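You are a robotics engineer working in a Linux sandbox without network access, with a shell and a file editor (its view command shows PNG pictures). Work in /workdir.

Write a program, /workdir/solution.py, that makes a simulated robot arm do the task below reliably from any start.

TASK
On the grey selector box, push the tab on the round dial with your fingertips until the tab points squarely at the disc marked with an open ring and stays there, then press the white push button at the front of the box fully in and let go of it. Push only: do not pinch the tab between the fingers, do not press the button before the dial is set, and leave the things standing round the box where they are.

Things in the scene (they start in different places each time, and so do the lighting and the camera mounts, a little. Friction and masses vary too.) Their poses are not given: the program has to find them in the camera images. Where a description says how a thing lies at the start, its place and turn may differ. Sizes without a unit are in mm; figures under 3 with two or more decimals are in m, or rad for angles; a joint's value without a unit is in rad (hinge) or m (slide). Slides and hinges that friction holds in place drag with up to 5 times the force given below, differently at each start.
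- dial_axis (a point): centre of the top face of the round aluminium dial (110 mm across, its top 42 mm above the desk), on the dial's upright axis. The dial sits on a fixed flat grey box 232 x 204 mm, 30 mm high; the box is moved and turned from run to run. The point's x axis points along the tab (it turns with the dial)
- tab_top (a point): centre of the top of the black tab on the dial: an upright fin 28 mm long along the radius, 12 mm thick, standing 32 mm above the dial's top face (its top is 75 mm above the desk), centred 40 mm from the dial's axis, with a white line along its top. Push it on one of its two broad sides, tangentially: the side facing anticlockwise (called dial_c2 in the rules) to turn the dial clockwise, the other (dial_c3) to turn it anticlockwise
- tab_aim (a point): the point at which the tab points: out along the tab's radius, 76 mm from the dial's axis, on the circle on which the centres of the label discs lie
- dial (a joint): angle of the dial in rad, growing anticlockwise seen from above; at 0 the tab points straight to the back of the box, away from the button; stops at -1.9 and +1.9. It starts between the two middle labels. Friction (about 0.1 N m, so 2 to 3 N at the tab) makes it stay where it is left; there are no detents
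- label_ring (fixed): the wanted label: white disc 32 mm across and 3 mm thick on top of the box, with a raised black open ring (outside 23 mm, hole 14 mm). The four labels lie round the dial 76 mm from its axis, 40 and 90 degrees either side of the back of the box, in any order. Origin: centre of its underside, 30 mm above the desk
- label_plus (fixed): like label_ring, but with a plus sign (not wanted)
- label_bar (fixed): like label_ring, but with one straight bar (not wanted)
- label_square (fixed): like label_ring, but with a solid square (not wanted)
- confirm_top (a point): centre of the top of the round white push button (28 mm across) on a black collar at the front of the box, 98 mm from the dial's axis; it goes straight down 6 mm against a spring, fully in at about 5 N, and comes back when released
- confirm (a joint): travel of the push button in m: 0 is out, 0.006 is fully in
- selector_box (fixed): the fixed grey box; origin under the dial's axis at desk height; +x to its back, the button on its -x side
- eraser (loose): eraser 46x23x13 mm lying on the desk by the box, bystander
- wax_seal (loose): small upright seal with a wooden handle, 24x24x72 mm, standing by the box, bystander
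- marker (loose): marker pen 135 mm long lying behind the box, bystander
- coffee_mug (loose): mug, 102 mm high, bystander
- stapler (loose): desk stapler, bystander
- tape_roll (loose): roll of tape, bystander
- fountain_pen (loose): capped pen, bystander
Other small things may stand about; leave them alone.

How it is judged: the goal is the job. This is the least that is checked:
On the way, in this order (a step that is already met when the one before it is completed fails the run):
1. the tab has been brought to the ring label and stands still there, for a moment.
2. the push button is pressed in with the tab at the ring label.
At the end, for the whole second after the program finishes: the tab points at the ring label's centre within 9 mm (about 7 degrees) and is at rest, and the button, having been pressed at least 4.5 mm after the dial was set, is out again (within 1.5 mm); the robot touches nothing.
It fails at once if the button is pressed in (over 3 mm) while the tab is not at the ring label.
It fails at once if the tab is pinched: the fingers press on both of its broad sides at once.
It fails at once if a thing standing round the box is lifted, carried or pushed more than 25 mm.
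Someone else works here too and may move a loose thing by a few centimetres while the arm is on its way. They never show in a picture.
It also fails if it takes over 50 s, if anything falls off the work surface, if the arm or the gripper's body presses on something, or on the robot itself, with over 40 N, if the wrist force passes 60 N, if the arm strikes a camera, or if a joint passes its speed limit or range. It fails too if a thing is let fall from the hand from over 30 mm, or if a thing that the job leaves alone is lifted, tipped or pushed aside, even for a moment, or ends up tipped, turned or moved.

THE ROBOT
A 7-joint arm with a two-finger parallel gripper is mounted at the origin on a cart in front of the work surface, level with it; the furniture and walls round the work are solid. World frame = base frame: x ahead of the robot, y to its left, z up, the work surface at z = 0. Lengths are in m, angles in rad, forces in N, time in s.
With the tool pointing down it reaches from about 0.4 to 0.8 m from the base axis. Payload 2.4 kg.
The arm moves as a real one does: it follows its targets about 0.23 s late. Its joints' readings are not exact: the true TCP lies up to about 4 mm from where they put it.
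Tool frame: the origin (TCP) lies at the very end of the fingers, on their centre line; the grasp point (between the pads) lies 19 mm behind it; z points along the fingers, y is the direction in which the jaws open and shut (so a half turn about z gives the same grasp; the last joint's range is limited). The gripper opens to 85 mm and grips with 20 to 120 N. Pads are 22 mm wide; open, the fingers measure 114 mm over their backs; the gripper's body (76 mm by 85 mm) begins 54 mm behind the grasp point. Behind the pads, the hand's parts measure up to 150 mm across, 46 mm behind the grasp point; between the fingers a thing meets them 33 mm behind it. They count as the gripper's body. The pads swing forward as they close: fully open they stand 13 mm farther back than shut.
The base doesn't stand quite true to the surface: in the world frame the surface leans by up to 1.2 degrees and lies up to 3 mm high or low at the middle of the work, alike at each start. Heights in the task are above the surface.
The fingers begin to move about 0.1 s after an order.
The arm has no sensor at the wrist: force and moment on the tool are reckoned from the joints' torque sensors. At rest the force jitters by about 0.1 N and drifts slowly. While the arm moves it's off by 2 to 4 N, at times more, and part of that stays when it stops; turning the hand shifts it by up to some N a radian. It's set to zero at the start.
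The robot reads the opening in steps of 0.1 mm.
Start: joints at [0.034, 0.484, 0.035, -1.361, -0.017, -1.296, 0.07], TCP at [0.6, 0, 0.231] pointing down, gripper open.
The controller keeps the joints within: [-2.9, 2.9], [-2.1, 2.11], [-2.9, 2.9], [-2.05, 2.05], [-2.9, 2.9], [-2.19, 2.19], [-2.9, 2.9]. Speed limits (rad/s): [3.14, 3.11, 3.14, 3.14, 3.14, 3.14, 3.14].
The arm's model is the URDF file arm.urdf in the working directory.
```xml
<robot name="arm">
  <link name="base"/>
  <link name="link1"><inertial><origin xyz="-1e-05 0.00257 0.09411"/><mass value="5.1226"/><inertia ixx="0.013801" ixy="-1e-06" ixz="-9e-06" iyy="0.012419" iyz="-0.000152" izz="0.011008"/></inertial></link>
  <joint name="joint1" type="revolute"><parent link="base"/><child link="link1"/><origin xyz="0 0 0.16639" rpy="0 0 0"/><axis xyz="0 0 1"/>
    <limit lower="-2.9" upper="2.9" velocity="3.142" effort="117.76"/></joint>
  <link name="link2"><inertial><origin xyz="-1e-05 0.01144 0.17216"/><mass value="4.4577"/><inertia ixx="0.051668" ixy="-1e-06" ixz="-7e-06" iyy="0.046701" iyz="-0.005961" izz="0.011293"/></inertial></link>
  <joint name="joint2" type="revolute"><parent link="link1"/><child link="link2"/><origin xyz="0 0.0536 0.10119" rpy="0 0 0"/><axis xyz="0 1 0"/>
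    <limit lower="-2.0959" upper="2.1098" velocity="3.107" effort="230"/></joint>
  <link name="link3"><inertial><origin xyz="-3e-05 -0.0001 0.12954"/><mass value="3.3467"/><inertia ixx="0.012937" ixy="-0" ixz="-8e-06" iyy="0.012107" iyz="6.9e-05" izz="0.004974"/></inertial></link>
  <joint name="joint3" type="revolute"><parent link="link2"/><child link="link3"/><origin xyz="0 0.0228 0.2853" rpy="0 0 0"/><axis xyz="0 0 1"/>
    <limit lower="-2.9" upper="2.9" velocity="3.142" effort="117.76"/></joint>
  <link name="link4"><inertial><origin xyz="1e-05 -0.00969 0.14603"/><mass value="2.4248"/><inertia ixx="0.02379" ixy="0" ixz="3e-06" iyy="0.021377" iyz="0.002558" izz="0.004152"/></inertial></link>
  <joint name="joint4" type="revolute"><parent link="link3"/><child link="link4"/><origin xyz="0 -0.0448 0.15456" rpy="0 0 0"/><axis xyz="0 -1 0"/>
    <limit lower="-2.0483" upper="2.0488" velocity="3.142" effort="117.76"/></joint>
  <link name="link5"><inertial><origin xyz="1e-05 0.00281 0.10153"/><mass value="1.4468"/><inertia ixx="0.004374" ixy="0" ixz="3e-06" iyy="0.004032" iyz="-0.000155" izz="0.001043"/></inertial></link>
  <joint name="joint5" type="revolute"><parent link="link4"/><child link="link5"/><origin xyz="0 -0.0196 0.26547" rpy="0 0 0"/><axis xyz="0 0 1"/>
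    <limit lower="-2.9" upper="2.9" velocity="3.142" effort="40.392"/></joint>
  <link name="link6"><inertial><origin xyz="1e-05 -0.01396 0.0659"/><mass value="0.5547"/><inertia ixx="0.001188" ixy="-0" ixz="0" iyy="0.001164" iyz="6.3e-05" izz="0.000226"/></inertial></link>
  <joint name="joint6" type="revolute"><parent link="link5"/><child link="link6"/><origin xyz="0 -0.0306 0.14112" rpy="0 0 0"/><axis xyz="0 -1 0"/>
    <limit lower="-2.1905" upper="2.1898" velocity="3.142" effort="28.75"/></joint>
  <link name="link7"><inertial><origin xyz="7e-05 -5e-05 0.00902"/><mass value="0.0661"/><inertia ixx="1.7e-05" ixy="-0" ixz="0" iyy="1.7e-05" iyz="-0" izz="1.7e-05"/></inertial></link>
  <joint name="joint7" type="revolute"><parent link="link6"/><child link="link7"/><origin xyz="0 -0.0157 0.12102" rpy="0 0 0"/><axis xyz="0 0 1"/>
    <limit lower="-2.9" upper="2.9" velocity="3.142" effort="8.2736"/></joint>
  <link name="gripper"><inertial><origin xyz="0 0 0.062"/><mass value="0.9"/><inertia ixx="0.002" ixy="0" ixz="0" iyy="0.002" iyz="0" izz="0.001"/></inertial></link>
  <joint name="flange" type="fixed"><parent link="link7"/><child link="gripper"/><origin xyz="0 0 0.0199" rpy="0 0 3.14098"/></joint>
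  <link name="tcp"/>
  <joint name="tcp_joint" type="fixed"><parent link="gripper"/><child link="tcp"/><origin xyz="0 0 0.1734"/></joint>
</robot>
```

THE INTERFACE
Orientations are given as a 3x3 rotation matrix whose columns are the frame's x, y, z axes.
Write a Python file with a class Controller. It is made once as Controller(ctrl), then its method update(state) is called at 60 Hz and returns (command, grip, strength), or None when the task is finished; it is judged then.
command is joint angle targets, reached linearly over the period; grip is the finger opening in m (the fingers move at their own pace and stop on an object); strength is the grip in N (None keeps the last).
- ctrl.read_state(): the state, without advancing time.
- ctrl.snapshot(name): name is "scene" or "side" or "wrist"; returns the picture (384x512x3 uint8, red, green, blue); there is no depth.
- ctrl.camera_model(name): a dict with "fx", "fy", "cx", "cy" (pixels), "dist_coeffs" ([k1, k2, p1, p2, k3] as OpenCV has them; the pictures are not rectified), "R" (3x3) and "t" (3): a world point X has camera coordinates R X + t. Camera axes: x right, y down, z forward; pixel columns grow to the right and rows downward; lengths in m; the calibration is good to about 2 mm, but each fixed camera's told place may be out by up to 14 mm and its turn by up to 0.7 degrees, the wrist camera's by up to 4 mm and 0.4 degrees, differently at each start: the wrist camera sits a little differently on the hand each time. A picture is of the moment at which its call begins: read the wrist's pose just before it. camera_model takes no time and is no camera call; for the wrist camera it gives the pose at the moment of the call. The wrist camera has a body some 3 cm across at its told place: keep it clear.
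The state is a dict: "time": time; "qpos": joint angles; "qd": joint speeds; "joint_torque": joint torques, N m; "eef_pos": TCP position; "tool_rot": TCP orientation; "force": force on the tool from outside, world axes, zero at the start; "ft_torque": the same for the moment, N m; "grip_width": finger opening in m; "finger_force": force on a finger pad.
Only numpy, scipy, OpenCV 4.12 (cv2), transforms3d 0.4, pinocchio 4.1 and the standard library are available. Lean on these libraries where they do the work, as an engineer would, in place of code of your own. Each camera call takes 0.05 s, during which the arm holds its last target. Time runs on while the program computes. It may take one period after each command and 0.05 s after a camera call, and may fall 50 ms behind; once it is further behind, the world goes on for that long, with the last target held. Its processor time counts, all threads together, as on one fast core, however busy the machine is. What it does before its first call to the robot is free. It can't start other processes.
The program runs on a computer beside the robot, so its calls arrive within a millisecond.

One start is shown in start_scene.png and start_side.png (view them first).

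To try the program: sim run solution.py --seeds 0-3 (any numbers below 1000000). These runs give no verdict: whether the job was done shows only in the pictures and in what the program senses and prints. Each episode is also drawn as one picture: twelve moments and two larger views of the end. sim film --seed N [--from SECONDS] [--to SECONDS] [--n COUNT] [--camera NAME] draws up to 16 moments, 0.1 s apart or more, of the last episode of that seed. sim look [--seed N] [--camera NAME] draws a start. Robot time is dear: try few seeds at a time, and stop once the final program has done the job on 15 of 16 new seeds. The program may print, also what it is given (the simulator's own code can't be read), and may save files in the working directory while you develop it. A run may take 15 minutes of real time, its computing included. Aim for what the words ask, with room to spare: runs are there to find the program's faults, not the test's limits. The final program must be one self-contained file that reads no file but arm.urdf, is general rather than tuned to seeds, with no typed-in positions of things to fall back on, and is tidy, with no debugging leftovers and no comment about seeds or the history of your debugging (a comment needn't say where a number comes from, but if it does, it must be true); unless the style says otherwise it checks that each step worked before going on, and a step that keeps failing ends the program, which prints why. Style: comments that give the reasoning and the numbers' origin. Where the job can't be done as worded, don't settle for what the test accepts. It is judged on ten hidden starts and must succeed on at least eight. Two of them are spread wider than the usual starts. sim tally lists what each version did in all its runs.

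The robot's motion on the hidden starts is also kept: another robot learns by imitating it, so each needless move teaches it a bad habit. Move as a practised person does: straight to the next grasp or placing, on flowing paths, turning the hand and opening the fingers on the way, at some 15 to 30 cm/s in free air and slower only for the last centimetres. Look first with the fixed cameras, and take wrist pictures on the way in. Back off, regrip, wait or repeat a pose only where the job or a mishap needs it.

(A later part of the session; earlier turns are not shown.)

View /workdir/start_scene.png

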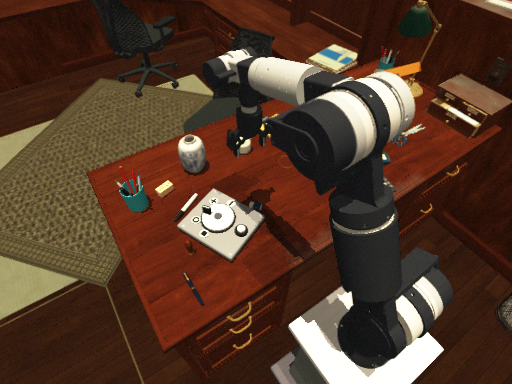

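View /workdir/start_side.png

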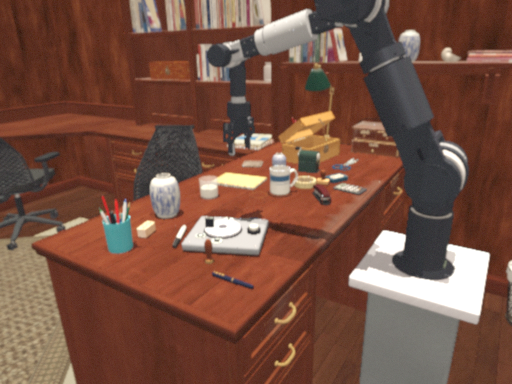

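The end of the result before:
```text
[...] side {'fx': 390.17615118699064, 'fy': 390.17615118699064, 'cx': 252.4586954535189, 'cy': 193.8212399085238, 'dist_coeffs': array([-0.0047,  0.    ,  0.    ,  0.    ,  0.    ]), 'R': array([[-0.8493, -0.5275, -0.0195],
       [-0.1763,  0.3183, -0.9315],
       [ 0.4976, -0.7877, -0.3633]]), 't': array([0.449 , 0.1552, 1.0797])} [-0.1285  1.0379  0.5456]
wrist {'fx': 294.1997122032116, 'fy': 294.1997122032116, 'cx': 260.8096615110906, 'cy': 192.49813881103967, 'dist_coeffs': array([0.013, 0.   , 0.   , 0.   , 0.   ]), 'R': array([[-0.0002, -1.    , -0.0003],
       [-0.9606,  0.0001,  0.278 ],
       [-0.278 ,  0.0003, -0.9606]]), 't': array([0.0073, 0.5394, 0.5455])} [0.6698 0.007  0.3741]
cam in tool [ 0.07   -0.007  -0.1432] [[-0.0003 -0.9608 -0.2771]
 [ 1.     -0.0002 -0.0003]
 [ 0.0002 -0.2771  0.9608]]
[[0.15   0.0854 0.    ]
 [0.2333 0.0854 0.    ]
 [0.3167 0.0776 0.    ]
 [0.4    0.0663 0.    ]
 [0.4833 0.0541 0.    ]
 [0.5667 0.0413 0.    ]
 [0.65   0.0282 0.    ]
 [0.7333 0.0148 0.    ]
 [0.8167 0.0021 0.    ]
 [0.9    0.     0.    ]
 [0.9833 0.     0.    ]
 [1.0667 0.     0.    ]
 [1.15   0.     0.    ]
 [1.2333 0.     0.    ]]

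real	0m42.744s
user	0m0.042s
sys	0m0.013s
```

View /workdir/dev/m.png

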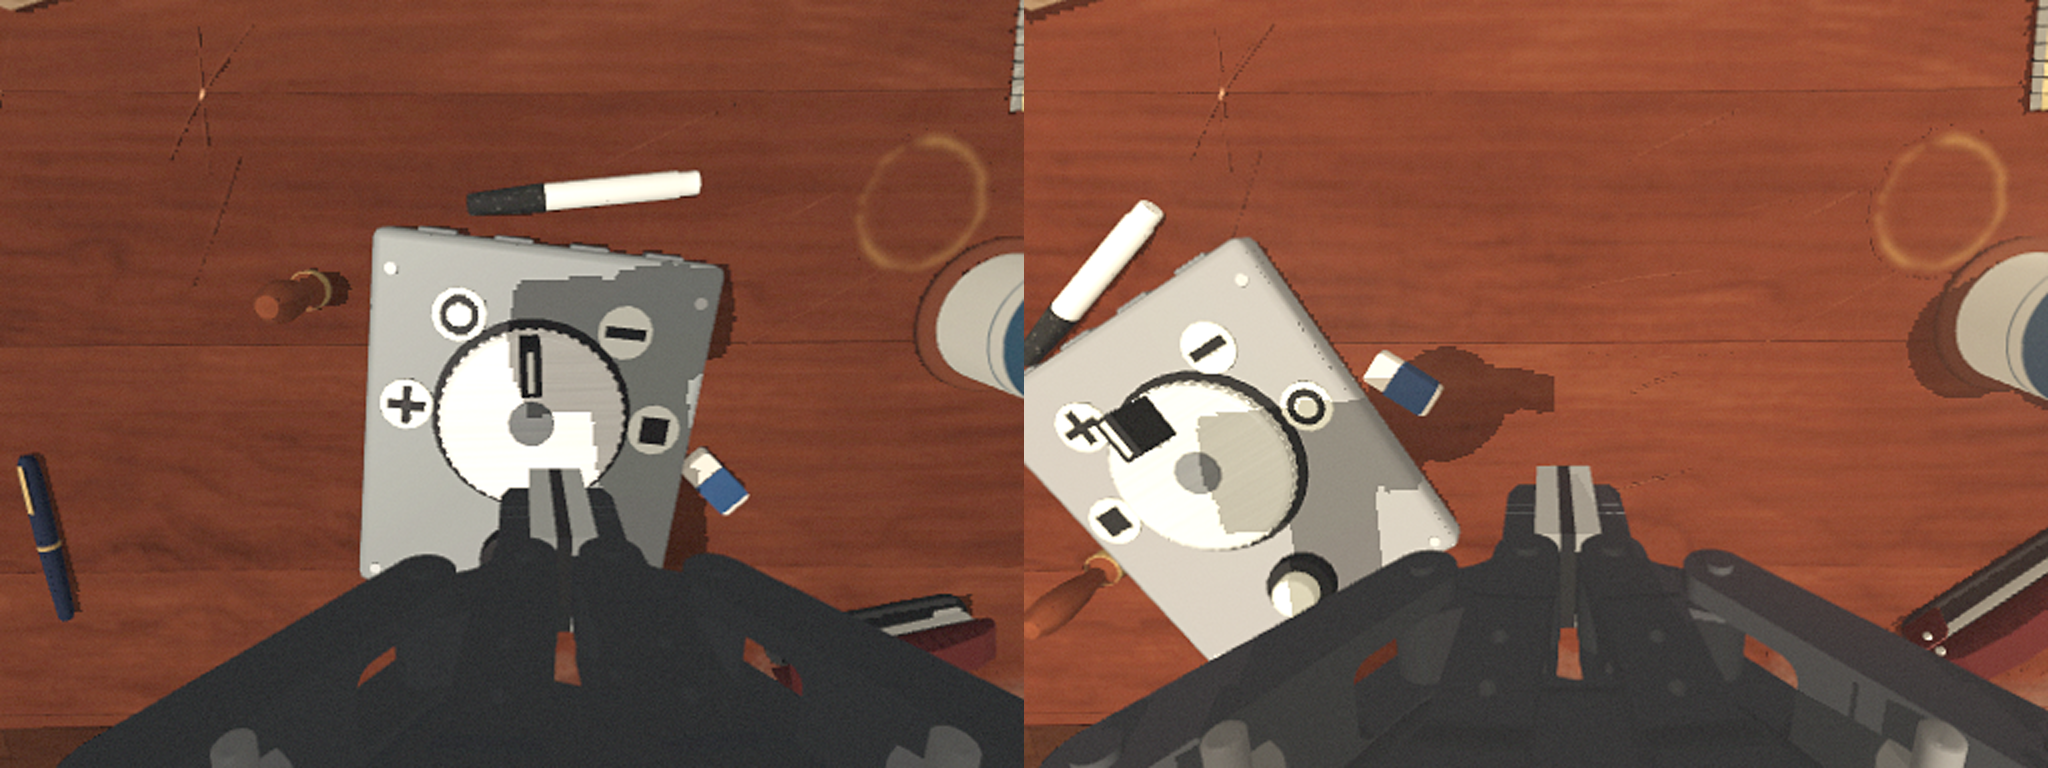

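```bash
cd /workdir; cat > dev/rect.py <<'E'
import pickle,glob,numpy as np,cv2
d=pickle.load(open(sorted(glob.glob('/workdir/dev/cap/*.pk'))[0],'rb')); m=d['wrist'][0]
def proj(m,X):
    c=X@np.array(m['R']).T+m['t']; u=c[...,:2]/c[...,2:]; r=(u**2).sum(-1,keepdims=True)
    return u*(1+m['dist_coeffs'][0]*r)*m['fx']+[m['cx'],m['cy']]
def back(m,p,z):
    u=np.array([(p[0]-m['cx'])/m['fx'],(p[1]-m['cy'])/m['fy'],1]); R=np.array(m['R']); C=-R.T@m['t']; v=R.T@u
    return C+v*(z-C[2])/v[2]
ims=[]
for s,p in [(2,(276,167)),(3,(265,150)),(10,(301,157)),(8,(181,148)),(9,(226,222)),(4,(279,186))]:
    im=cv2.imread(f'dev/look/wrist_{s}.png'); c=back(m,p,.042); print(c)
    g=(np.arange(660)-329.5)*.0005
    X=np.stack(np.broadcast_arrays(c[0]-g[:,None],c[1]-g[None,:],.033),-1)
    ims.append(cv2.remap(im,proj(m,X).astype('f4'),None,cv2.INTER_CUBIC))
cv2.imwrite('dev/m.png',np.vstack([np.hstack(ims[:3]),np.hstack(ims[3:])]))
E
python dev/rect.py; python - <<'E'
import cv2,numpy as np
a=cv2.imread('/workdir/pics/look_5.png')[190:290,150:290];b=cv2.imread('/workdir/pics/look_2.png')[165:265,185:325]
c=cv2.imread('/workdir/pics/look_4.png')[180:280,150:290];d=cv2.imread('/workdir/pics/look_1.png')[150:250,185:325]
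cv2.imwrite('/workdir/dev/m2.png',cv2.resize(np.vstack([np.hstack([a,b]),np.hstack([c,d])]),None,fx=6,fy=6,interpolation=cv2.INTER_CUBIC))
E
```

View /workdir/dev/m.png

View /workdir/dev/m2.png

```text
[ 0.60408342 -0.01026358  0.042     ]
[0.62355705 0.0024185  0.042     ]
[ 0.61560964 -0.03848263  0.042     ]
[0.62582094 0.09699414 0.042     ]
[0.53649504 0.04928639 0.042     ]
[ 0.58155448 -0.01408538  0.042     ]
```

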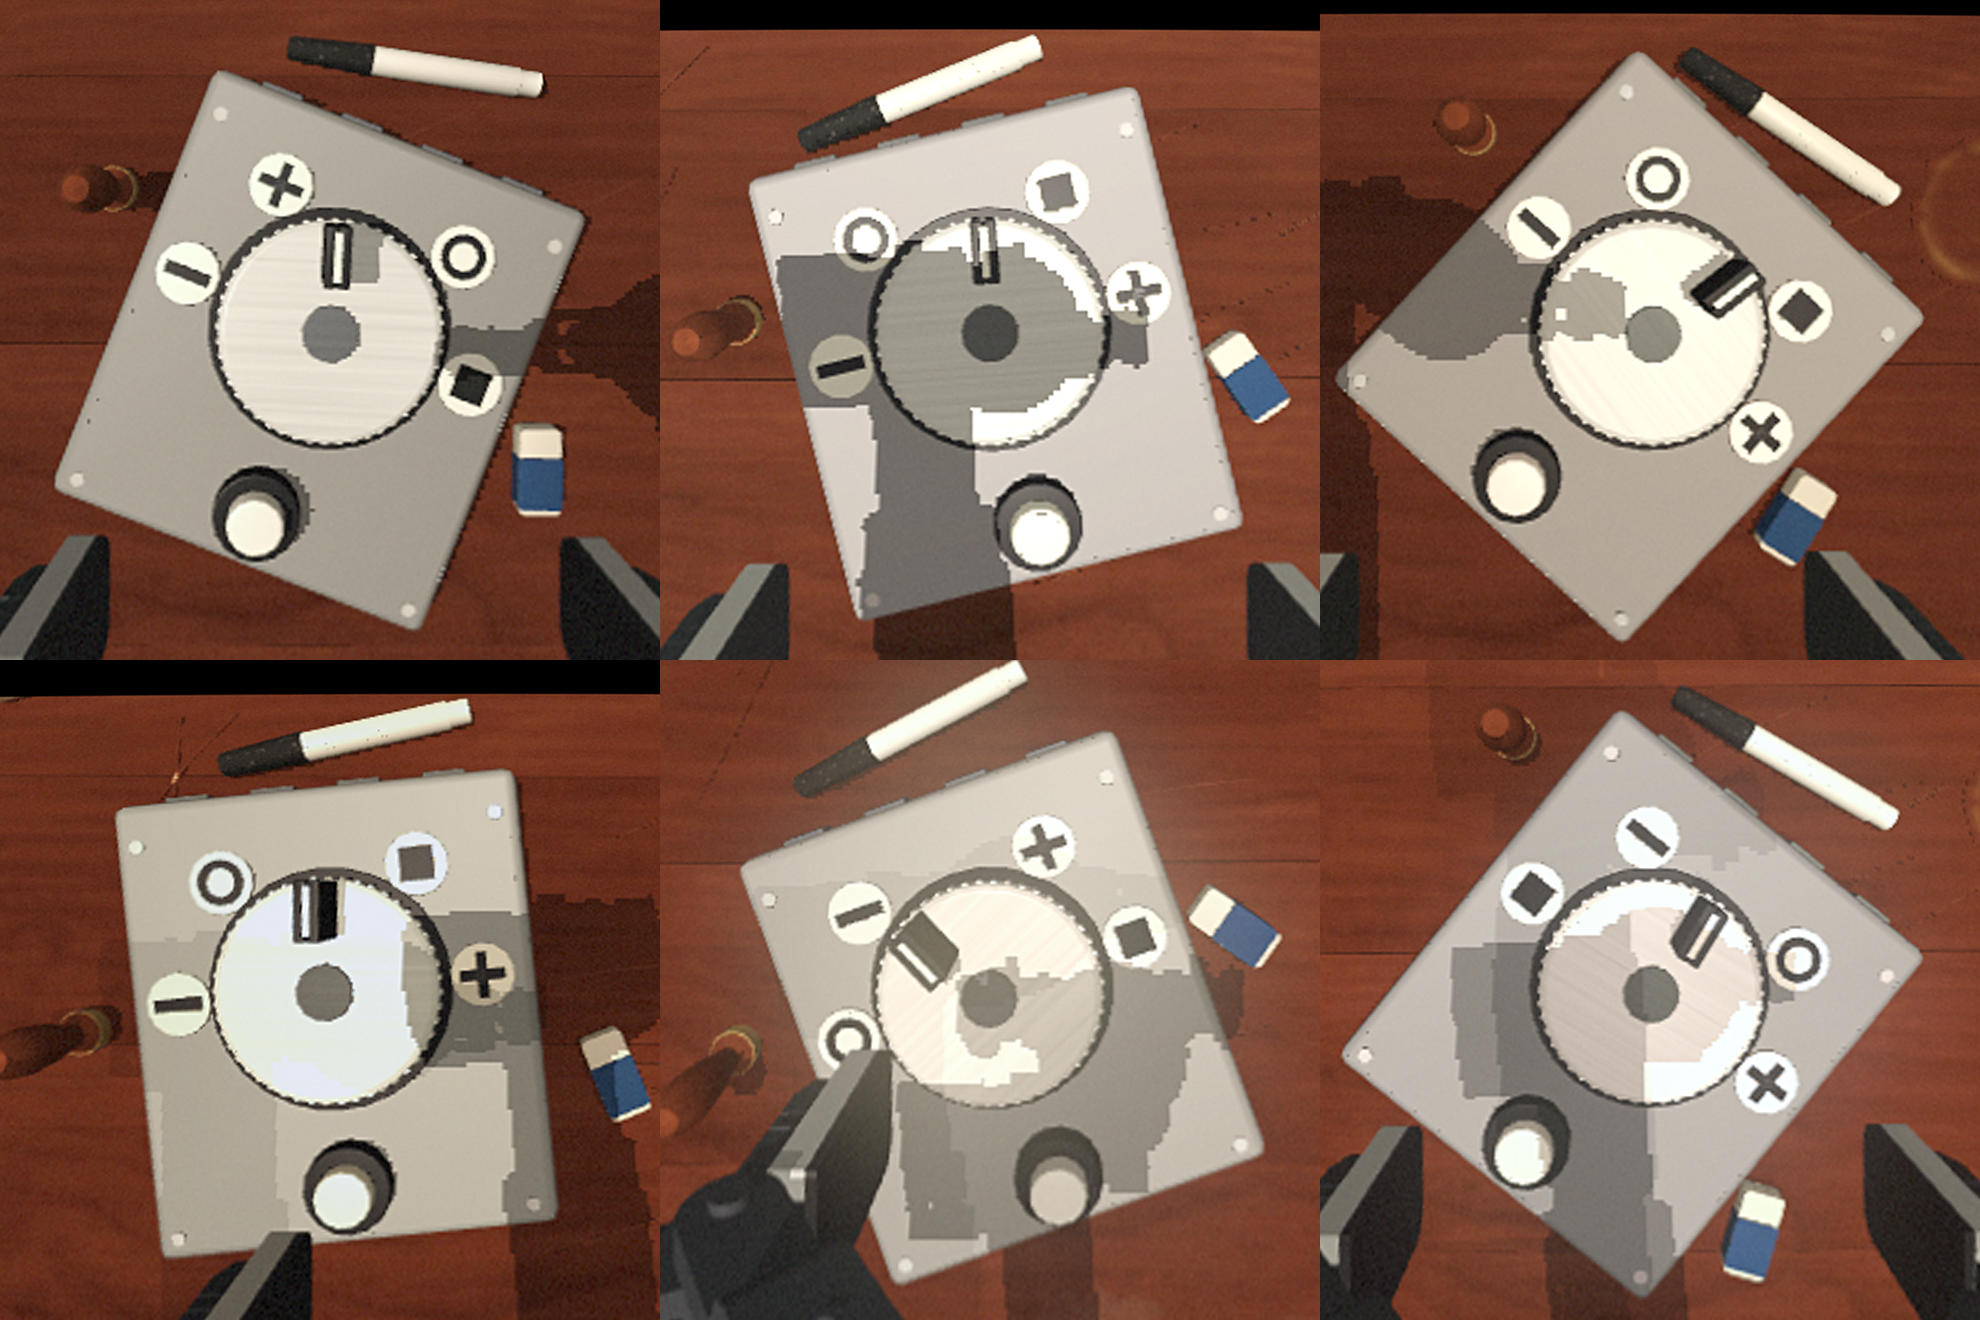

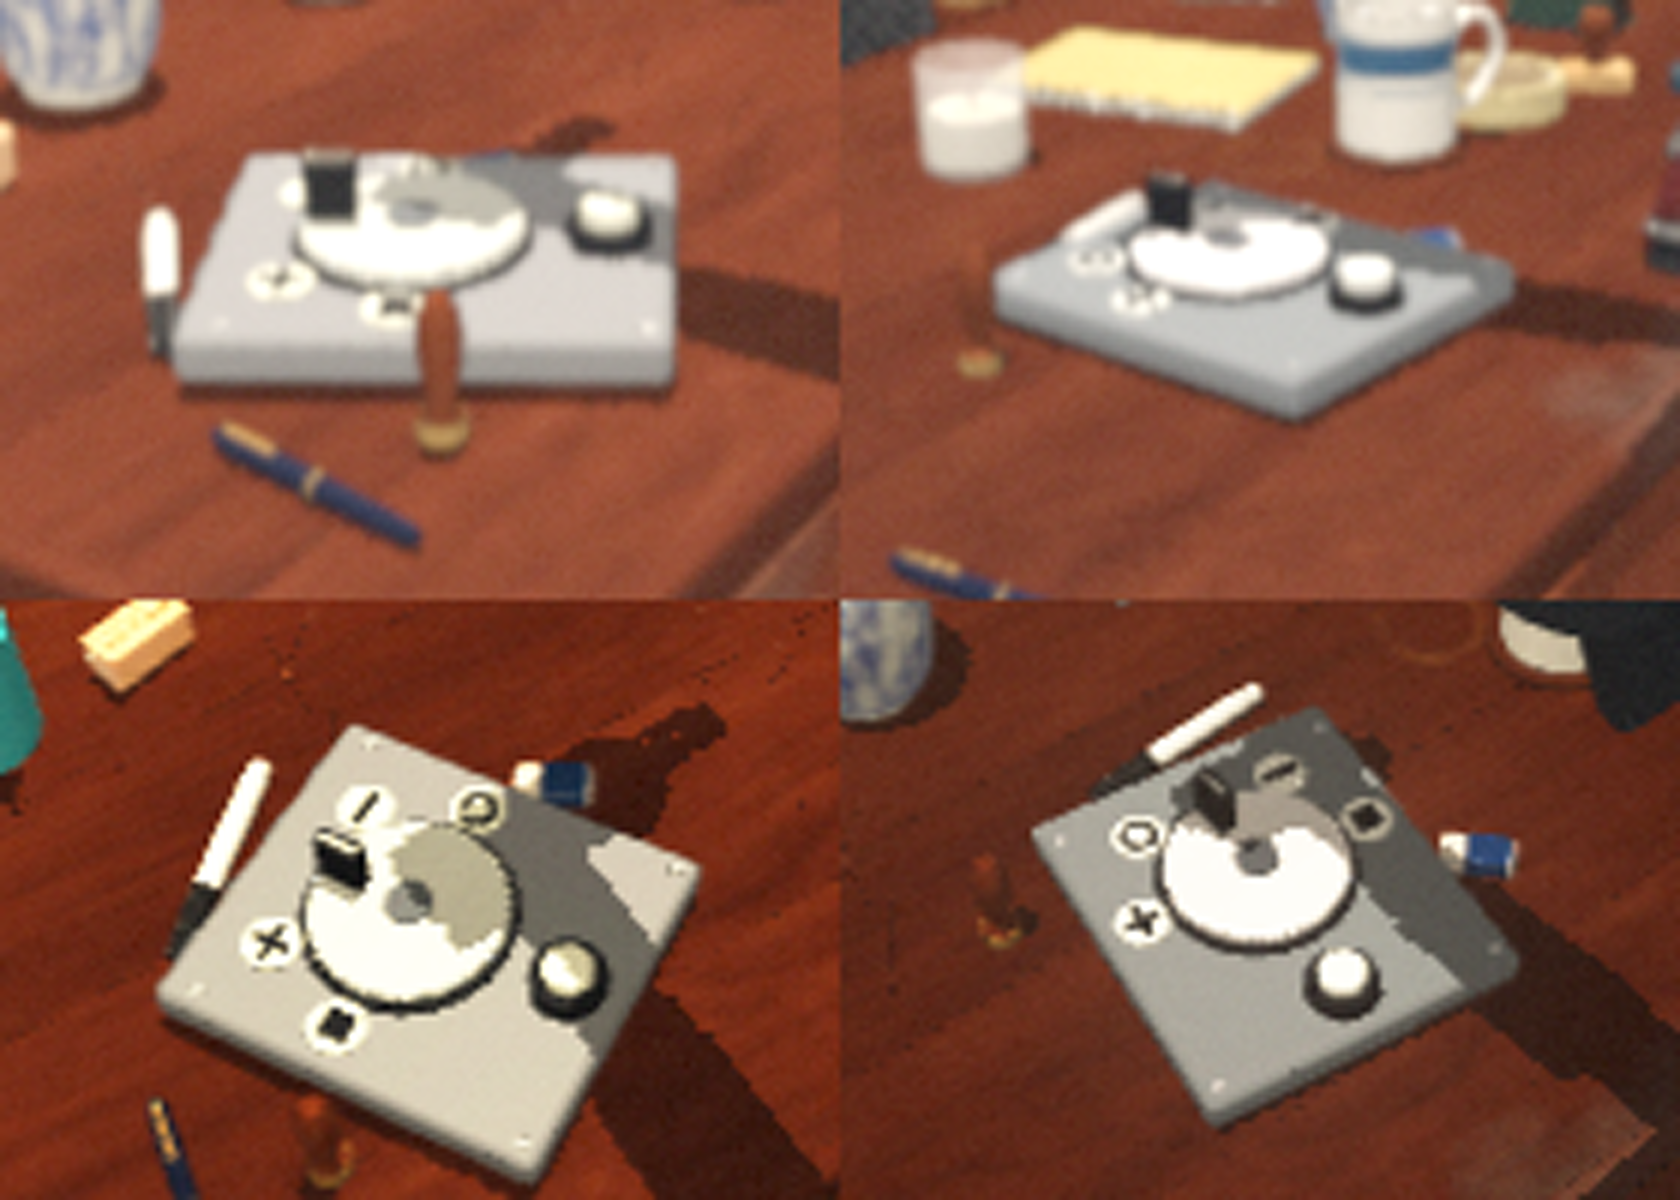

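```bash
cd /workdir; (for s in $(seq 24 59); do f=$(sim look --seed $s --camera wrist | cut -d' ' -f2); mv $f dev/look/wrist_$s.png; done) 
cat > dev/vis.py <<'E'
import itertools
from collections import namedtuple

import cv2
import numpy as np
from scipy.ndimage import maximum_filter
from scipy.spatial.transform import Rotation

cv2.setNumThreads(1)

# ---- The selector box, in its own frame (origin under the dial's axis, +x to its back) ----
# Given in the task:
BOX_TOP, LABEL_TOP, DIAL_TOP, TAB_TOP = 0.030, 0.033, 0.042, 0.075
DIAL_RADIUS, LABEL_RADIUS, BUTTON_RADIUS = 0.055, 0.016, 0.014
TAB_CIRCLE, TAB_THICKNESS = 0.040, 0.012
LABEL_CIRCLE, LABEL_ANGLES = 0.076, np.radians([-90, -40, 40, 90])
BUTTON_X, BUTTON_TRAVEL = -0.098, 0.006
DIAL_STOP = 1.9
# Measured in wrist pictures:
BOX_FRONT, BOX_BACK, BOX_SIDE = -0.122, 0.110, 0.102
RIM_RADIUS, HUB_RADIUS, COLLAR_RADIUS = 0.060, 0.014, 0.021
RIM_TOP, HUB_TOP, GLYPH_TOP, COLLAR_TOP, BUTTON_TOP = 0.031, 0.043, 0.034, 0.040, 0.052


def rot_z(angle):
    return Rotation.from_rotvec(np.multiply.outer(angle, [0, 0, 1.0])).as_matrix()


class Pose(namedtuple("Pose", "R p")):
    """A frame in the world: orientation R and origin p."""

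    def to_world(self, points):
        return points @ self.R.T + self.p

    def to_local(self, points):
        return (points - self.p) @ self.R

    def moved(self, step):
        """The frame after a step (shift, then rotation vector) along its own axes."""
        return Pose(self.R @ Rotation.from_rotvec(step[3:]).as_matrix(), self.to_world(step[:3]))

    def step_to(self, other):
        return np.r_[self.to_local(other.p), Rotation.from_matrix(self.R.T @ other.R).as_rotvec()]

    @property
    def yaw(self):
        return np.arctan2(self.R[1, 0], self.R[0, 0])


# An edge model is an array of rows (point, normal); the normal leads from dark to bright.
def circle(centre, radius, count, dark_inside):
    a = np.linspace(0, 2 * np.pi, count, endpoint=False)
    out = np.c_[np.cos(a), np.sin(a), np.zeros(count)]
    return np.c_[centre + radius * out, out if dark_inside else -out]


def outline(corners, z, spacing, dark_inside):
    """Edges of a level polygon whose corners are listed anticlockwise."""
    corners, rows = np.array(corners, float), []
    for a, b in zip(corners, np.roll(corners, -1, axis=0)):
        length = np.linalg.norm(b - a)
        count = max(1, round(length / spacing))
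        normal = np.array([b[1] - a[1], a[0] - b[0], 0]) / (length if dark_inside else -length)
        rows += [np.r_[a + (b - a) * (k + 0.5) / count, z, normal] for k in range(count)]
    return np.array(rows)


def rectangle(x0, x1, half_y):
    return [(x0, -half_y), (x1, -half_y), (x1, half_y), (x0, half_y)]


def glyph_edges():
    """Ring (sizes from the task), plus, bar and square (measured), about a label's centre."""
    top, w, arm = np.array([0, 0, GLYPH_TOP]), 0.003, 0.0115
    plus = [(arm, -w), (arm, w), (w, w), (w, arm), (-w, arm), (-w, w),
            (-arm, w), (-arm, -w), (-w, -w), (-w, -arm), (w, -arm), (w, -w)]
    shapes = plus, rectangle(-0.0035, 0.0035, arm), rectangle(-0.0085, 0.0085, 0.0085)
    ring = np.r_[circle(top, 0.0115, 16, True), circle(top, 0.007, 16, False)]
    return [ring] + [outline(shape, GLYPH_TOP, 0.003, True) for shape in shapes]


LABEL_CENTRES = LABEL_CIRCLE * rot_z(LABEL_ANGLES)[:, :, 0]
# GLYPHS[place][kind]; kind 0 is the ring.
GLYPHS = [[edges + np.r_[centre, 0, 0, 0] for edges in glyph_edges()] for centre in LABEL_CENTRES]
ORDERS = np.array(list(itertools.permutations(range(4))))
DIAL_EDGES = np.r_[circle([0, 0, RIM_TOP], RIM_RADIUS, 60, True),
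                   circle([0, 0, HUB_TOP], HUB_RADIUS, 24, True)]
ROUND_EDGES = np.concatenate(
    [DIAL_EDGES,
     circle([BUTTON_X, 0, (BOX_TOP + COLLAR_TOP) / 2], COLLAR_RADIUS, 20, True)]
    + [circle(centre + [0, 0, LABEL_TOP], LABEL_RADIUS, 16, False) for centre in LABEL_CENTRES])
# The box's own outline is rounded off, so it serves for the search but not for the fine fit.
SEARCH_EDGES = np.r_[ROUND_EDGES,
                     outline(rectangle(BOX_FRONT, BOX_BACK, BOX_SIDE), BOX_TOP - 0.003, 0.01, False)]


class Picture:
    """One camera picture together with the camera's pose at that moment."""

    def __init__(self, model, image):
        self.R, self.t = np.asarray(model["R"]), np.asarray(model["t"])
        self.K = np.array([[model["fx"], 0, model["cx"]], [0, model["fy"], model["cy"]], [0, 0, 1]])
        self.distortion = np.asarray(model["dist_coeffs"], float)
        self.eye = -self.R.T @ self.t
        # The red-brown desk is dark in the blue channel, and the grey box is not.
        self.blue = cv2.GaussianBlur(image[..., 2].astype(np.float32), (0, 0), 0.6)

    def project(self, points):
        """Pixels of world points, and their derivatives with respect to those points."""
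        pixels, jacobian = cv2.projectPoints(points.reshape(-1, 3) @ self.R.T + self.t, np.zeros(3),
                                             np.zeros(3), self.K, self.distortion)
        return pixels[:, 0], jacobian[:, 3:6].reshape(-1, 2, 3) @ self.R

    def at_pixels(self, pixels):
        """Brightness at a 2-D array of pixels; NaN outside the picture."""
        return cv2.remap(self.blue, pixels.astype(np.float32), None, cv2.INTER_LINEAR,
                         borderMode=cv2.BORDER_CONSTANT, borderValue=np.nan)

    def at_points(self, points):
        return self.at_pixels(self.project(points)[0].reshape(*points.shape[:2], 2))

    def top_view(self, corner, shape, cell, z):
        """The plane at height z as a map: rows along x and columns along y from the corner."""
        plane = np.c_[cell * self.R[:, 1], cell * self.R[:, 0], self.R @ np.r_[corner, z] + self.t]
        pixels, _ = cv2.initUndistortRectifyMap(self.K, self.distortion, np.linalg.inv(plane),
                                                np.eye(3), shape[::-1], cv2.CV_32FC2)
        return self.at_pixels(pixels)

    def pixel_size(self, point):
        return np.linalg.norm(point - self.eye) / self.K[0, 0]

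    def agreement(self, box, edges):
        """For each edge point, how well the brightness rises along its normal: -1 to 1.

        Only the slope's direction counts, so shadow and glare matter little. Flat or unseen
        places give 0 (the 12 grey levels are some times the pictures' noise)."""
        pixels, jacobian = self.project(box.to_world(edges[:, :3]))
        step = max(0.001, 0.8 * self.pixel_size(box.p))
        across = edges[:, 3:] @ box.R.T * step
        along = np.cross(box.R[:, 2], across)
        offsets = np.einsum("nij,knj->nki", jacobian, [across, -across, along, -along])
        v = self.at_pixels(pixels[:, None] + offsets)
        rise, side = v[:, 0] - v[:, 1], v[:, 2] - v[:, 3]
        return np.nan_to_num(rise / (np.hypot(rise, side) + 12))


def fit_box(picture, box, edges, reaches, spread):
    """Refine the box's pose so that its edges fall on the picture's.

    Each round looks along the normals, up to its reach, for the steepest rise, then makes one
    robust least-squares step. spread is how far each of the six coordinates may be from the
    starting pose; it holds whatever the picture leaves open."""
    start = box
    points, normals = edges[:, :3], edges[:, 3:]
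    gradient = np.c_[normals, np.cross(points, normals)]
    pixel = picture.pixel_size(box.p)
    for reach in reaches:
        reach = max(reach, 1.5 * pixel)
        pixels, jacobian = picture.project(box.to_world(points))
        offsets = np.linspace(-reach, reach, 2 * int(2 * reach / pixel) + 3)
        direction = np.einsum("nij,nj->ni", jacobian, normals @ box.R.T)
        profile = picture.at_pixels(pixels[:, None] + offsets[:, None] * direction[:, None])
        slope = np.nan_to_num(profile[:, 2:] - profile[:, :-2])
        peak = (slope * (1 - 0.5 * (offsets[1:-1] / reach) ** 2)).argmax(1)
        around = np.abs(np.arange(slope.shape[1]) - peak[:, None]) <= 2
        mass = np.maximum(slope, 0) ** 2 * around + 1e-9
        found = mass @ offsets[1:-1] / mass.sum(1)
        strength = np.clip((slope[np.arange(len(peak)), peak] - 6) / 15, 0, 1)
        # A point that is raised seems to slide away from the camera, within its own plane.
        ray = points - box.to_local(picture.eye)
        seen = normals - np.outer((normals * ray).sum(1) / ray[:, 2], [0, 0, 1])
        gradient = np.c_[seen, np.cross(points, seen)]
        step, scale = np.zeros(6), max(reach / 3, 0.6 * pixel)
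        for _ in range(4):
            weight = strength / (1 + ((found - gradient @ step) / scale) ** 2) ** 2 / scale ** 2
            step = np.linalg.solve((gradient.T * weight) @ gradient + np.diag(spread ** -2.0),
                                   (gradient.T * weight) @ found + box.step_to(start) / spread ** 2)
        box = box.moved(step)
    return box


# How far a pose may be out (x, y, z, roll, pitch, yaw). At first the height is in doubt by the
# camera's and the surface's errors and the tilt by the surface's lean.
FIRST_SPREAD = np.array([0.02, 0.02, 0.005, 0.008, 0.008, 0.1])
TRACK_SPREAD = np.array([0.005, 0.005, 0.002, 0.003, 0.003, 0.02])


def find_box(picture, low, high, candidates):
    """Search an area of the desk for the box. Returns (edge agreement, pose).

    The dial looks the same at every turn of the box, so it is found first, as a pattern of
    slopes in a top view. At the best places the whole box is then tried at all turns."""
    cell, half = 0.002, 34
    corner = np.asarray(low) - half * cell
    shape = tuple(int(n) + 2 * half + 1 for n in (np.asarray(high) - low) / cell)

    def slopes(view):
        g = np.nan_to_num(np.dstack([cv2.Sobel(view, -1, 1, 0), cv2.Sobel(view, -1, 0, 1)]))
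        return g / (np.linalg.norm(g, axis=2, keepdims=True) + 40)

    radius = cell * np.hypot(*np.ogrid[-half:half + 1, -half:half + 1])
    dark = (radius < HUB_RADIUS) | ((radius > DIAL_RADIUS) & (radius < RIM_RADIUS))
    dial = cv2.GaussianBlur(np.where(dark, 0, 200).astype(np.float32), (0, 0), 0.7)
    match = cv2.matchTemplate(slopes(picture.top_view(corner, shape, cell, DIAL_TOP - 0.004)),
                              slopes(dial), cv2.TM_CCORR)
    peaks = np.argwhere(match == maximum_filter(match, 15))
    peaks = peaks[np.argsort(-match[tuple(peaks.T)])[:candidates]]

    turns = rot_z(np.radians(np.arange(-180, 180, 4)))
    sparse = SEARCH_EDGES[len(DIAL_EDGES)::2]
    turned = np.einsum("kij,nmj->knmi", turns, sparse.reshape(-1, 2, 3)).reshape(-1, 6)
    results = []
    for peak in peaks:
        centre = np.r_[low + peak * cell, 0]
        score = picture.agreement(Pose(np.eye(3), centre), turned).reshape(len(turns), -1).mean(1)
        for turn in turns[best_peaks(score, 2)]:
            box = fit_box(picture, Pose(turn, centre), SEARCH_EDGES, (0.008, 0.004), FIRST_SPREAD)
            results.append((picture.agreement(box, SEARCH_EDGES).mean(), box))
    return max(results, key=lambda result: result[0])


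def best_peaks(score, count):
    peaks = np.flatnonzero(score == maximum_filter(score, 7))
    return peaks[np.argsort(-score[peaks])[:count]]


def read_labels(picture, box):
    """Agreement of each kind of glyph (columns) at each of the four places (rows)."""
    return np.array([[picture.agreement(box, edges).mean() for edges in place] for place in GLYPHS])


def label_order(scores):
    """The best order of the glyphs, and its lead over any order with the ring elsewhere."""
    totals = scores[np.arange(4), ORDERS].sum(1)
    best = ORDERS[totals.argmax()]
    return best, totals.max() - totals[ORDERS[:, best.argmin()] != 0].max()


def read_tab(picture, box, low, high):
    """The dial's angle between low and high, and the contrast of the tab's white line there.

    The line is a bright ridge between the two black halves of the tab's top; below it the
    tab's body must be dark as well."""
    angles = np.arange(low, high, 0.008)
    radii = TAB_CIRCLE + np.linspace(-0.008, 0.008, 5)
    strips = [(0, TAB_TOP), (-0.0038, TAB_TOP), (0.0038, TAB_TOP), (0, DIAL_TOP + 0.008)]
    local = np.array([(r, y, z) for y, z in strips for r in radii])
    points = box.to_world(local @ rot_z(angles).transpose(0, 2, 1))
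    line, right, left, body = picture.at_points(points).reshape(len(angles), 4, -1).transpose(1, 0, 2)
    flank = np.maximum(left, right)
    contrast = np.nan_to_num((line - flank) / (line + flank + 10)).mean(1)
    k = contrast.argmax()
    near = np.abs(angles - angles[k]) < 0.06
    weight = np.maximum(contrast - 0.5 * contrast[k], 0) * near + 1e-12
    return weight @ angles / weight.sum(), contrast[k], contrast[np.abs(angles-angles[k])>0.15].max()
E
cat > dev/t1.py <<'E'
import sys,pickle,glob,time; sys.path.insert(0,'dev')
from vis import *
np.set_printoptions(precision=3,suppress=True,linewidth=200)
D=[pickle.load(open(f,'rb')) for f in sorted(glob.glob('/workdir/dev/cap/*.pk'))]; m=D[0]['wrist'][0]
LO,HI=np.array([.3,-.4]),np.array([.9,.45])
res={}
for s in range(60):
    pic=Picture(m,cv2.imread(f'dev/look/wrist_{s}.png')[...,::-1])
    t=time.process_time(); q,b=find_box(pic,LO,HI,2); t1=time.process_time()
    o,mg=label_order(read_labels(pic,b))
    E=np.concatenate([ROUND_EDGES]+[GLYPHS[i][k] for i,k in enumerate(o)])
    b=fit_box(pic,b,E,(.003,.002,.0015),FIRST_SPREAD); L=read_labels(pic,b); o,mg=label_order(L)
    tab=read_tab(pic,b,-1.9,1.9); t2=time.process_time()
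    qs=''
    if s<24:
        ps=Picture(D[0]['scene'][0],cv2.imread(f'dev/look/scene_{s}.png')[...,::-1]); q2,b2=find_box(ps,LO,HI,3); qs=f'scene {q2:.2f} {b2.p} {np.degrees(b2.yaw):.0f}'
    print(s,f'{q:.2f} {pic.agreement(b,E).mean():.2f}',b.p*1000,np.degrees(Rotation.from_matrix(b.R).as_euler('zyx')).round(1),o,f'{mg:.2f}',L[range(4),o].round(2),f'tab {np.degrees(tab[0]):.1f} {tab[1]:.2f} {tab[2]:.2f} t {t1-t:.3f} {t2-t1:.3f}',qs)
    res[s]=(b,o,tab)
pickle.dump({s:(tuple(v[0]),v[1],v[2]) for s,v in res.items()},open('dev/res.pk','wb'))
E
python dev/t1.py
```

```text
0 0.50 0.76 [550.708   2.402   1.922] [-6.5  0.9  0.6] [3 2 0 1] 1.62 [0.87 0.88 0.91 0.87] tab 8.4 0.60 0.01 t 0.185 0.034 scene 0.42 [ 0.539 -0.001  0.002] -7
1 0.45 0.69 [520.571 216.981   2.397] [30.6 -0.6 -0.3] [0 2 1 3] 1.62 [0.91 0.91 0.88 0.9 ] tab -1.3 0.43 0.05 t 0.105 0.020 scene 0.47 [ 0.491  0.18  -0.002] 25
2 0.62 0.81 [604.229  -9.295   1.854] [-21.7   0.7   0.9] [3 0 1 2] 1.61 [0.89 0.92 0.89 0.9 ] tab 19.6 0.56 0.05 t 0.133 0.020 scene 0.50 [ 0.588 -0.012 -0.002] -24
3 0.58 0.75 [623.517   2.433   3.841] [13.9  0.6 -0.1] [1 3 0 2] 1.53 [0.83 0.87 0.85 0.86] tab -9.8 0.34 0.07 t 0.109 0.019 scene 0.50 [ 0.596 -0.03  -0.007] 8
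4 0.58 0.76 [581.686 -13.569  -1.578] [-39.1   0.1   1. ] [1 0 2 3] 1.61 [0.86 0.9  0.89 0.9 ] tab 8.2 0.41 0.02 t 0.122 0.030 scene 0.43 [ 0.551 -0.036 -0.005] -42
5 0.52 0.69 [566.959 182.449  -0.103] [-1.7 -0.5 -0.4] [2 1 3 0] 1.69 [0.91 0.9  0.9  0.92] tab 17.6 0.48 0.08 t 0.139 0.019 scene 0.53 [ 0.52   0.156 -0.011] -5
6 0.51 0.69 [520.629 101.517   3.566] [-0.7 -0.3 -0.3] [3 0 2 1] 1.59 [0.9  0.92 0.92 0.88] tab -16.1 0.60 0.02 t 0.106 0.018 scene 0.50 [ 0.482  0.08  -0.006] -3
7 0.51 0.70 [599.762 130.16    3.58 ] [ 4.8 -0.1 -0.6] [0 3 1 2] 1.55 [0.9  0.89 0.89 0.9 ] tab 4.5 0.58 0.05 t 0.106 0.018 scene 0.51 [ 0.561  0.128 -0.008] 1
8 0.53 0.75 [626.134  95.495   3.595] [ 5.7  0.3 -0.5] [1 3 0 2] 1.63 [0.85 0.9  0.91 0.89] tab -6.8 0.50 0.07 t 0.108 0.018 scene 0.40 [ 0.587  0.072 -0.007] 0
9 0.50 0.66 [536.828  47.625   0.961] [20.1  0.2 -0.9] [3 1 2 0] 1.51 [0.88 0.86 0.89 0.76] tab 23.8 0.37 0.02 t 0.107 0.018 scene 0.48 [ 0.514  0.057 -0.007] 19
10 0.56 0.77 [615.56  -37.983   0.129] [-42.8  -0.5   0.8] [1 3 0 2] 1.60 [0.88 0.9  0.9  0.9 ] tab -9.3 0.53 0.03 t 0.107 0.018 scene 0.49 [ 0.581 -0.065 -0.006] -48
11 0.50 0.70 [536.062 103.205  -2.324] [-37.1  -0.5   0.2] [2 1 0 3] 1.61 [0.9  0.89 0.92 0.92] tab 2.6 0.61 0.01 t 0.106 0.019 scene 0.53 [ 0.524  0.068 -0.004] -41
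12 0.51 0.70 [585.682 184.116   5.691] [-8.6 -0.1 -0.4] [1 2 3 0] 1.60 [0.89 0.9  0.91 0.92] tab 19.3 0.54 0.06 t 0.107 0.018 scene 0.50 [ 0.574  0.175 -0.006] -9
13 0.49 0.66 [524.339 141.205   2.368] [ 5.2 -0.6 -0.6] [3 0 2 1] 1.52 [0.87 0.89 0.89 0.85] tab 22.4 0.31 0.02 t 0.105 0.019 scene 0.44 [ 0.513  0.138 -0.006] 3
14 0.58 0.77 [644.646 -13.414   3.768] [18.9  0.6 -0.3] [2 3 0 1] 1.56 [0.86 0.89 0.86 0.87] tab 2.5 0.34 0.04 t 0.110 0.019 scene 0.46 [ 0.588 -0.032 -0.003] 16
15 0.49 0.73 [558.858   4.004   3.648] [-19.3   0.5   0.9] [0 3 2 1] 1.53 [0.89 0.87 0.9  0.84] tab -1.4 0.32 0.02 t 0.107 0.019 scene 0.51 [ 0.53  -0.01  -0.006] -24
16 0.54 0.71 [591.816 111.274   4.356] [12.9 -0.3 -0.8] [1 2 3 0] 1.63 [0.87 0.9  0.91 0.92] tab -5.3 0.49 0.02 t 0.107 0.018 scene 0.50 [ 0.587  0.096 -0.009] 9
17 0.59 0.79 [573.222  35.304   3.535] [-0.9  1.1 -0.1] [1 2 0 3] 1.61 [0.87 0.91 0.91 0.9 ] tab 3.3 0.55 0.02 t 0.145 0.031 scene 0.44 [ 0.54   0.003 -0.008] -4
18 0.49 0.68 [547.839 145.264   3.88 ] [-4.6 -0.3 -0.2] [1 3 0 2] 1.59 [0.87 0.9  0.92 0.91] tab 13.5 0.54 0.03 t 0.107 0.018 scene 0.51 [ 0.519  0.121 -0.008] -8
19 0.49 0.70 [575.03   19.518  -0.067] [-30.8  -0.2   0.4] [0 3 2 1] 1.54 [0.9  0.89 0.87 0.87] tab 12.8 0.54 0.02 t 0.107 0.018 scene 0.46 [ 0.543 -0.003 -0.005] -35
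20 0.56 0.79 [611.163 -43.488   3.279] [14.   0.8 -0.2] [3 2 0 1] 1.61 [0.89 0.9  0.9  0.88] tab 2.4 0.52 0.04 t 0.108 0.019 scene 0.45 [ 0.565 -0.066  0.   ] 9
21 0.47 0.67 [559.006 176.644   2.268] [-29.9   0.2  -0.5] [3 2 0 1] 1.62 [0.76 0.9  0.92 0.89] tab -4.1 0.56 0.01 t 0.109 0.018 scene 0.49 [ 0.549  0.136 -0.006] -36
22 0.61 0.80 [597.659  14.769  -0.015] [-5.5  0.8  0.1] [0 3 2 1] 1.63 [0.9  0.9  0.9  0.88] tab -21.6 0.59 0.04 t 0.106 0.020 scene 0.44 [ 0.564 -0.014 -0.006] -11
23 0.49 0.68 [592.617 162.022   5.308] [ 0.2 -0.1 -0.6] [3 1 0 2] 1.66 [0.9  0.89 0.92 0.89] tab 0.9 0.54 0.03 t 0.108 0.019 scene 0.45 [0.592 0.134 0.   ] -5
24 0.64 0.81 [643.748  54.542   2.343] [-13.2   0.6   0.2] [1 0 3 2] 1.61 [0.88 0.9  0.9  0.87] tab 10.0 0.55 0.07 t 0.105 0.018 
25 0.49 0.70 [524.618  72.013   0.156] [-5.9 -0.2  0. ] [0 3 1 2] 1.61 [0.92 0.91 0.9  0.91] tab 7.9 0.57 0.01 t 0.108 0.019 
26 0.47 0.68 [529.558 -33.955   1.027] [16.7  0.3 -0.4] [2 3 1 0] 1.60 [0.88 0.88 0.87 0.88] tab 10.9 0.56 0.01 t 0.106 0.018 
27 0.50 0.69 [515.358 -53.157  -0.329] [-37.2  -0.5   0.8] [3 1 0 2] 1.59 [0.89 0.89 0.92 0.89] tab -22.3 0.48 0.03 t 0.106 0.019 
28 0.63 0.81 [627.81   51.912   1.154] [-11.5   0.6  -0.1] [2 0 3 1] 1.60 [0.88 0.9  0.9  0.89] tab -14.3 0.55 0.03 t 0.108 0.020 
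29 0.59 0.79 [632.425  73.92    4.394] [-3.8  0.4 -0.4] [0 3 2 1] 1.60 [0.89 0.9  0.9  0.89] tab -12.0 0.61 0.01 t 0.109 0.020 
30 0.49 0.71 [509.213 -32.009  -2.354] [16.8  0.3 -0.4] [3 0 1 2] 1.61 [0.89 0.91 0.88 0.89] tab -20.4 0.55 0.00 t 0.108 0.019 
31 0.52 0.74 [552.825  22.494   0.618] [-20.    0.4   0.5] [0 1 2 3] 1.56 [0.91 0.87 0.9  0.9 ] tab 7.0 0.58 0.01 t 0.106 0.019 
32 0.60 0.79 [581.336  17.024   3.029] [-13.6   1.    0.6] [0 3 1 2] 1.61 [0.9  0.9  0.89 0.89] tab -24.3 0.58 0.03 t 0.113 0.019 
33 0.54 0.74 [617.931 123.451   2.433] [-26.3   0.5   0.1] [0 3 1 2] 1.58 [0.92 0.91 0.9  0.89] tab 20.9 0.61 0.01 t 0.107 0.019 
34 0.50 0.69 [509.31  113.363   0.717] [12.  -0.2 -0.7] [1 3 0 2] 1.60 [0.89 0.9  0.91 0.89] tab 7.7 0.59 0.02 t 0.110 0.018 
35 0.56 0.75 [590.861  69.618  -0.126] [ 4.8  0.6 -0.3] [2 3 0 1] 1.66 [0.89 0.9  0.9  0.89] tab -5.0 0.53 0.05 t 0.108 0.019 
36 0.56 0.74 [525.918   3.003  -1.4  ] [-21.2   0.6   0.9] [3 0 2 1] 1.65 [0.88 0.91 0.89 0.87] tab -23.5 0.61 0.01 t 0.109 0.019 
37 0.54 0.71 [532.101 -18.744  -3.15 ] [-8.   0.2  0.4] [3 1 2 0] 1.60 [0.9  0.89 0.91 0.91] tab -4.6 0.63 0.00 t 0.108 0.018 
38 0.56 0.76 [611.968 -34.095   3.216] [-20.8   0.1   0.7] [0 1 2 3] 1.57 [0.87 0.87 0.89 0.89] tab 6.9 0.36 0.04 t 0.109 0.019 
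39 0.63 0.81 [636.586  18.951   2.181] [-4.1  0.4  0.1] [0 1 2 3] 1.64 [0.91 0.88 0.89 0.9 ] tab -12.3 0.56 0.05 t 0.108 0.019 
40 0.56 0.74 [554.511  48.464  -2.364] [-41.8   0.2   0.9] [3 0 1 2] 1.60 [0.89 0.9  0.88 0.9 ] tab 1.9 0.60 0.01 t 0.109 0.018 
41 0.44 0.65 [529.236 195.265   3.657] [19.9 -0.6 -0.3] [3 1 2 0] 1.60 [0.89 0.88 0.9  0.91] tab 13.1 0.45 0.09 t 0.108 0.019 
42 0.55 0.74 [609.303  75.998   2.774] [28.5  0.1 -1. ] [0 3 2 1] 1.61 [0.89 0.88 0.89 0.87] tab 19.1 0.42 0.06 t 0.110 0.019 
43 0.55 0.77 [552.96  -30.318   1.683] [18.8  0.9 -0.8] [2 3 0 1] 1.58 [0.88 0.89 0.9  0.86] tab 4.6 0.48 0.01 t 0.111 0.019 
44 0.53 0.74 [565.664  78.784   4.917] [16.9  0.4 -0.8] [3 1 0 2] 1.64 [0.9  0.89 0.92 0.88] tab -21.1 0.63 0.03 t 0.111 0.020 
45 0.48 0.68 [512.941 -52.875  -2.003] [24.2 -0.5 -0.2] [2 1 0 3] 1.59 [0.91 0.89 0.92 0.9 ] tab -22.2 0.60 0.01 t 0.110 0.019 
46 0.55 0.76 [603.75  101.734   3.303] [16.5  0.2 -0.5] [1 0 3 2] 1.59 [0.86 0.88 0.91 0.89] tab -24.9 0.39 0.03 t 0.108 0.019 
47 0.53 0.71 [533.11  -15.882  -0.949] [-49.7  -0.    0.9] [2 0 3 1] 1.59 [0.87 0.91 0.9  0.88] tab 3.0 0.47 0.02 t 0.109 0.019 
48 0.55 0.73 [534.94  -28.133  -1.669] [20.6  0.6 -0.7] [0 3 2 1] 1.60 [0.92 0.92 0.91 0.86] tab 7.3 0.62 0.00 t 0.109 0.019 
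49 0.57 0.76 [635.79  -16.801   3.012] [16.7  0.6 -0.1] [1 2 3 0] 1.48 [0.84 0.87 0.87 0.85] tab -22.9 0.26 0.02 t 0.112 0.020 
50 0.51 0.71 [623.469 111.218   4.092] [25.  -0.4 -0.6] [0 1 2 3] 1.62 [0.91 0.89 0.89 0.89] tab 9.4 0.55 0.01 t 0.112 0.019 
51 0.50 0.67 [574.939 149.514  -0.735] [ 0.4 -0.4 -0.3] [2 0 3 1] 1.62 [0.89 0.9  0.91 0.89] tab -13.7 0.49 0.04 t 0.109 0.019 
52 0.52 0.71 [576.441 109.134  -1.506] [-24.5  -0.1   0. ] [2 3 0 1] 1.71 [0.91 0.91 0.92 0.9 ] tab -4.9 0.65 0.00 t 0.107 0.019 
53 0.50 0.69 [618.955 162.505   2.377] [31.5 -0.6 -0.7] [3 0 1 2] 1.62 [0.91 0.92 0.89 0.9 ] tab -24.4 0.61 0.08 t 0.108 0.020 
54 0.49 0.68 [520.259 121.898  -1.377] [21.7 -0.6 -0.6] [2 3 1 0] 1.56 [0.9  0.9  0.89 0.91] tab -19.9 0.45 0.06 t 0.109 0.019 
55 0.41 0.63 [598.806 226.846   4.728] [-24.2   0.2   0.1] [2 1 3 0] 1.33 [0.9  0.89 0.9  0.54] tab -22.1 0.67 0.11 t 0.109 0.019 
56 0.61 0.82 [637.197  62.344   2.252] [16.4  0.5 -0.6] [0 3 1 2] 1.59 [0.9  0.9  0.9  0.88] tab -5.1 0.48 0.04 t 0.108 0.019 
57 0.52 0.70 [624.92  119.427   5.851] [ 2.5  0.2 -0.5] [3 1 0 2] 1.62 [0.89 0.89 0.89 0.91] tab 21.7 0.60 0.02 t 0.107 0.019 
58 0.49 0.68 [561.576 202.613   2.321] [ 6.  -0.5 -0.5] [2 1 0 3] 1.61 [0.9  0.88 0.91 0.89] tab 7.7 0.31 0.09 t 0.108 0.019 
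59 0.56 0.79 [570.696  23.792   0.407] [-22.5   0.5   0.8] [3 1 0 2] 1.58 [0.89 0.88 0.9  0.9 ] tab 19.4 0.64 0.01 t 0.111 0.020
```

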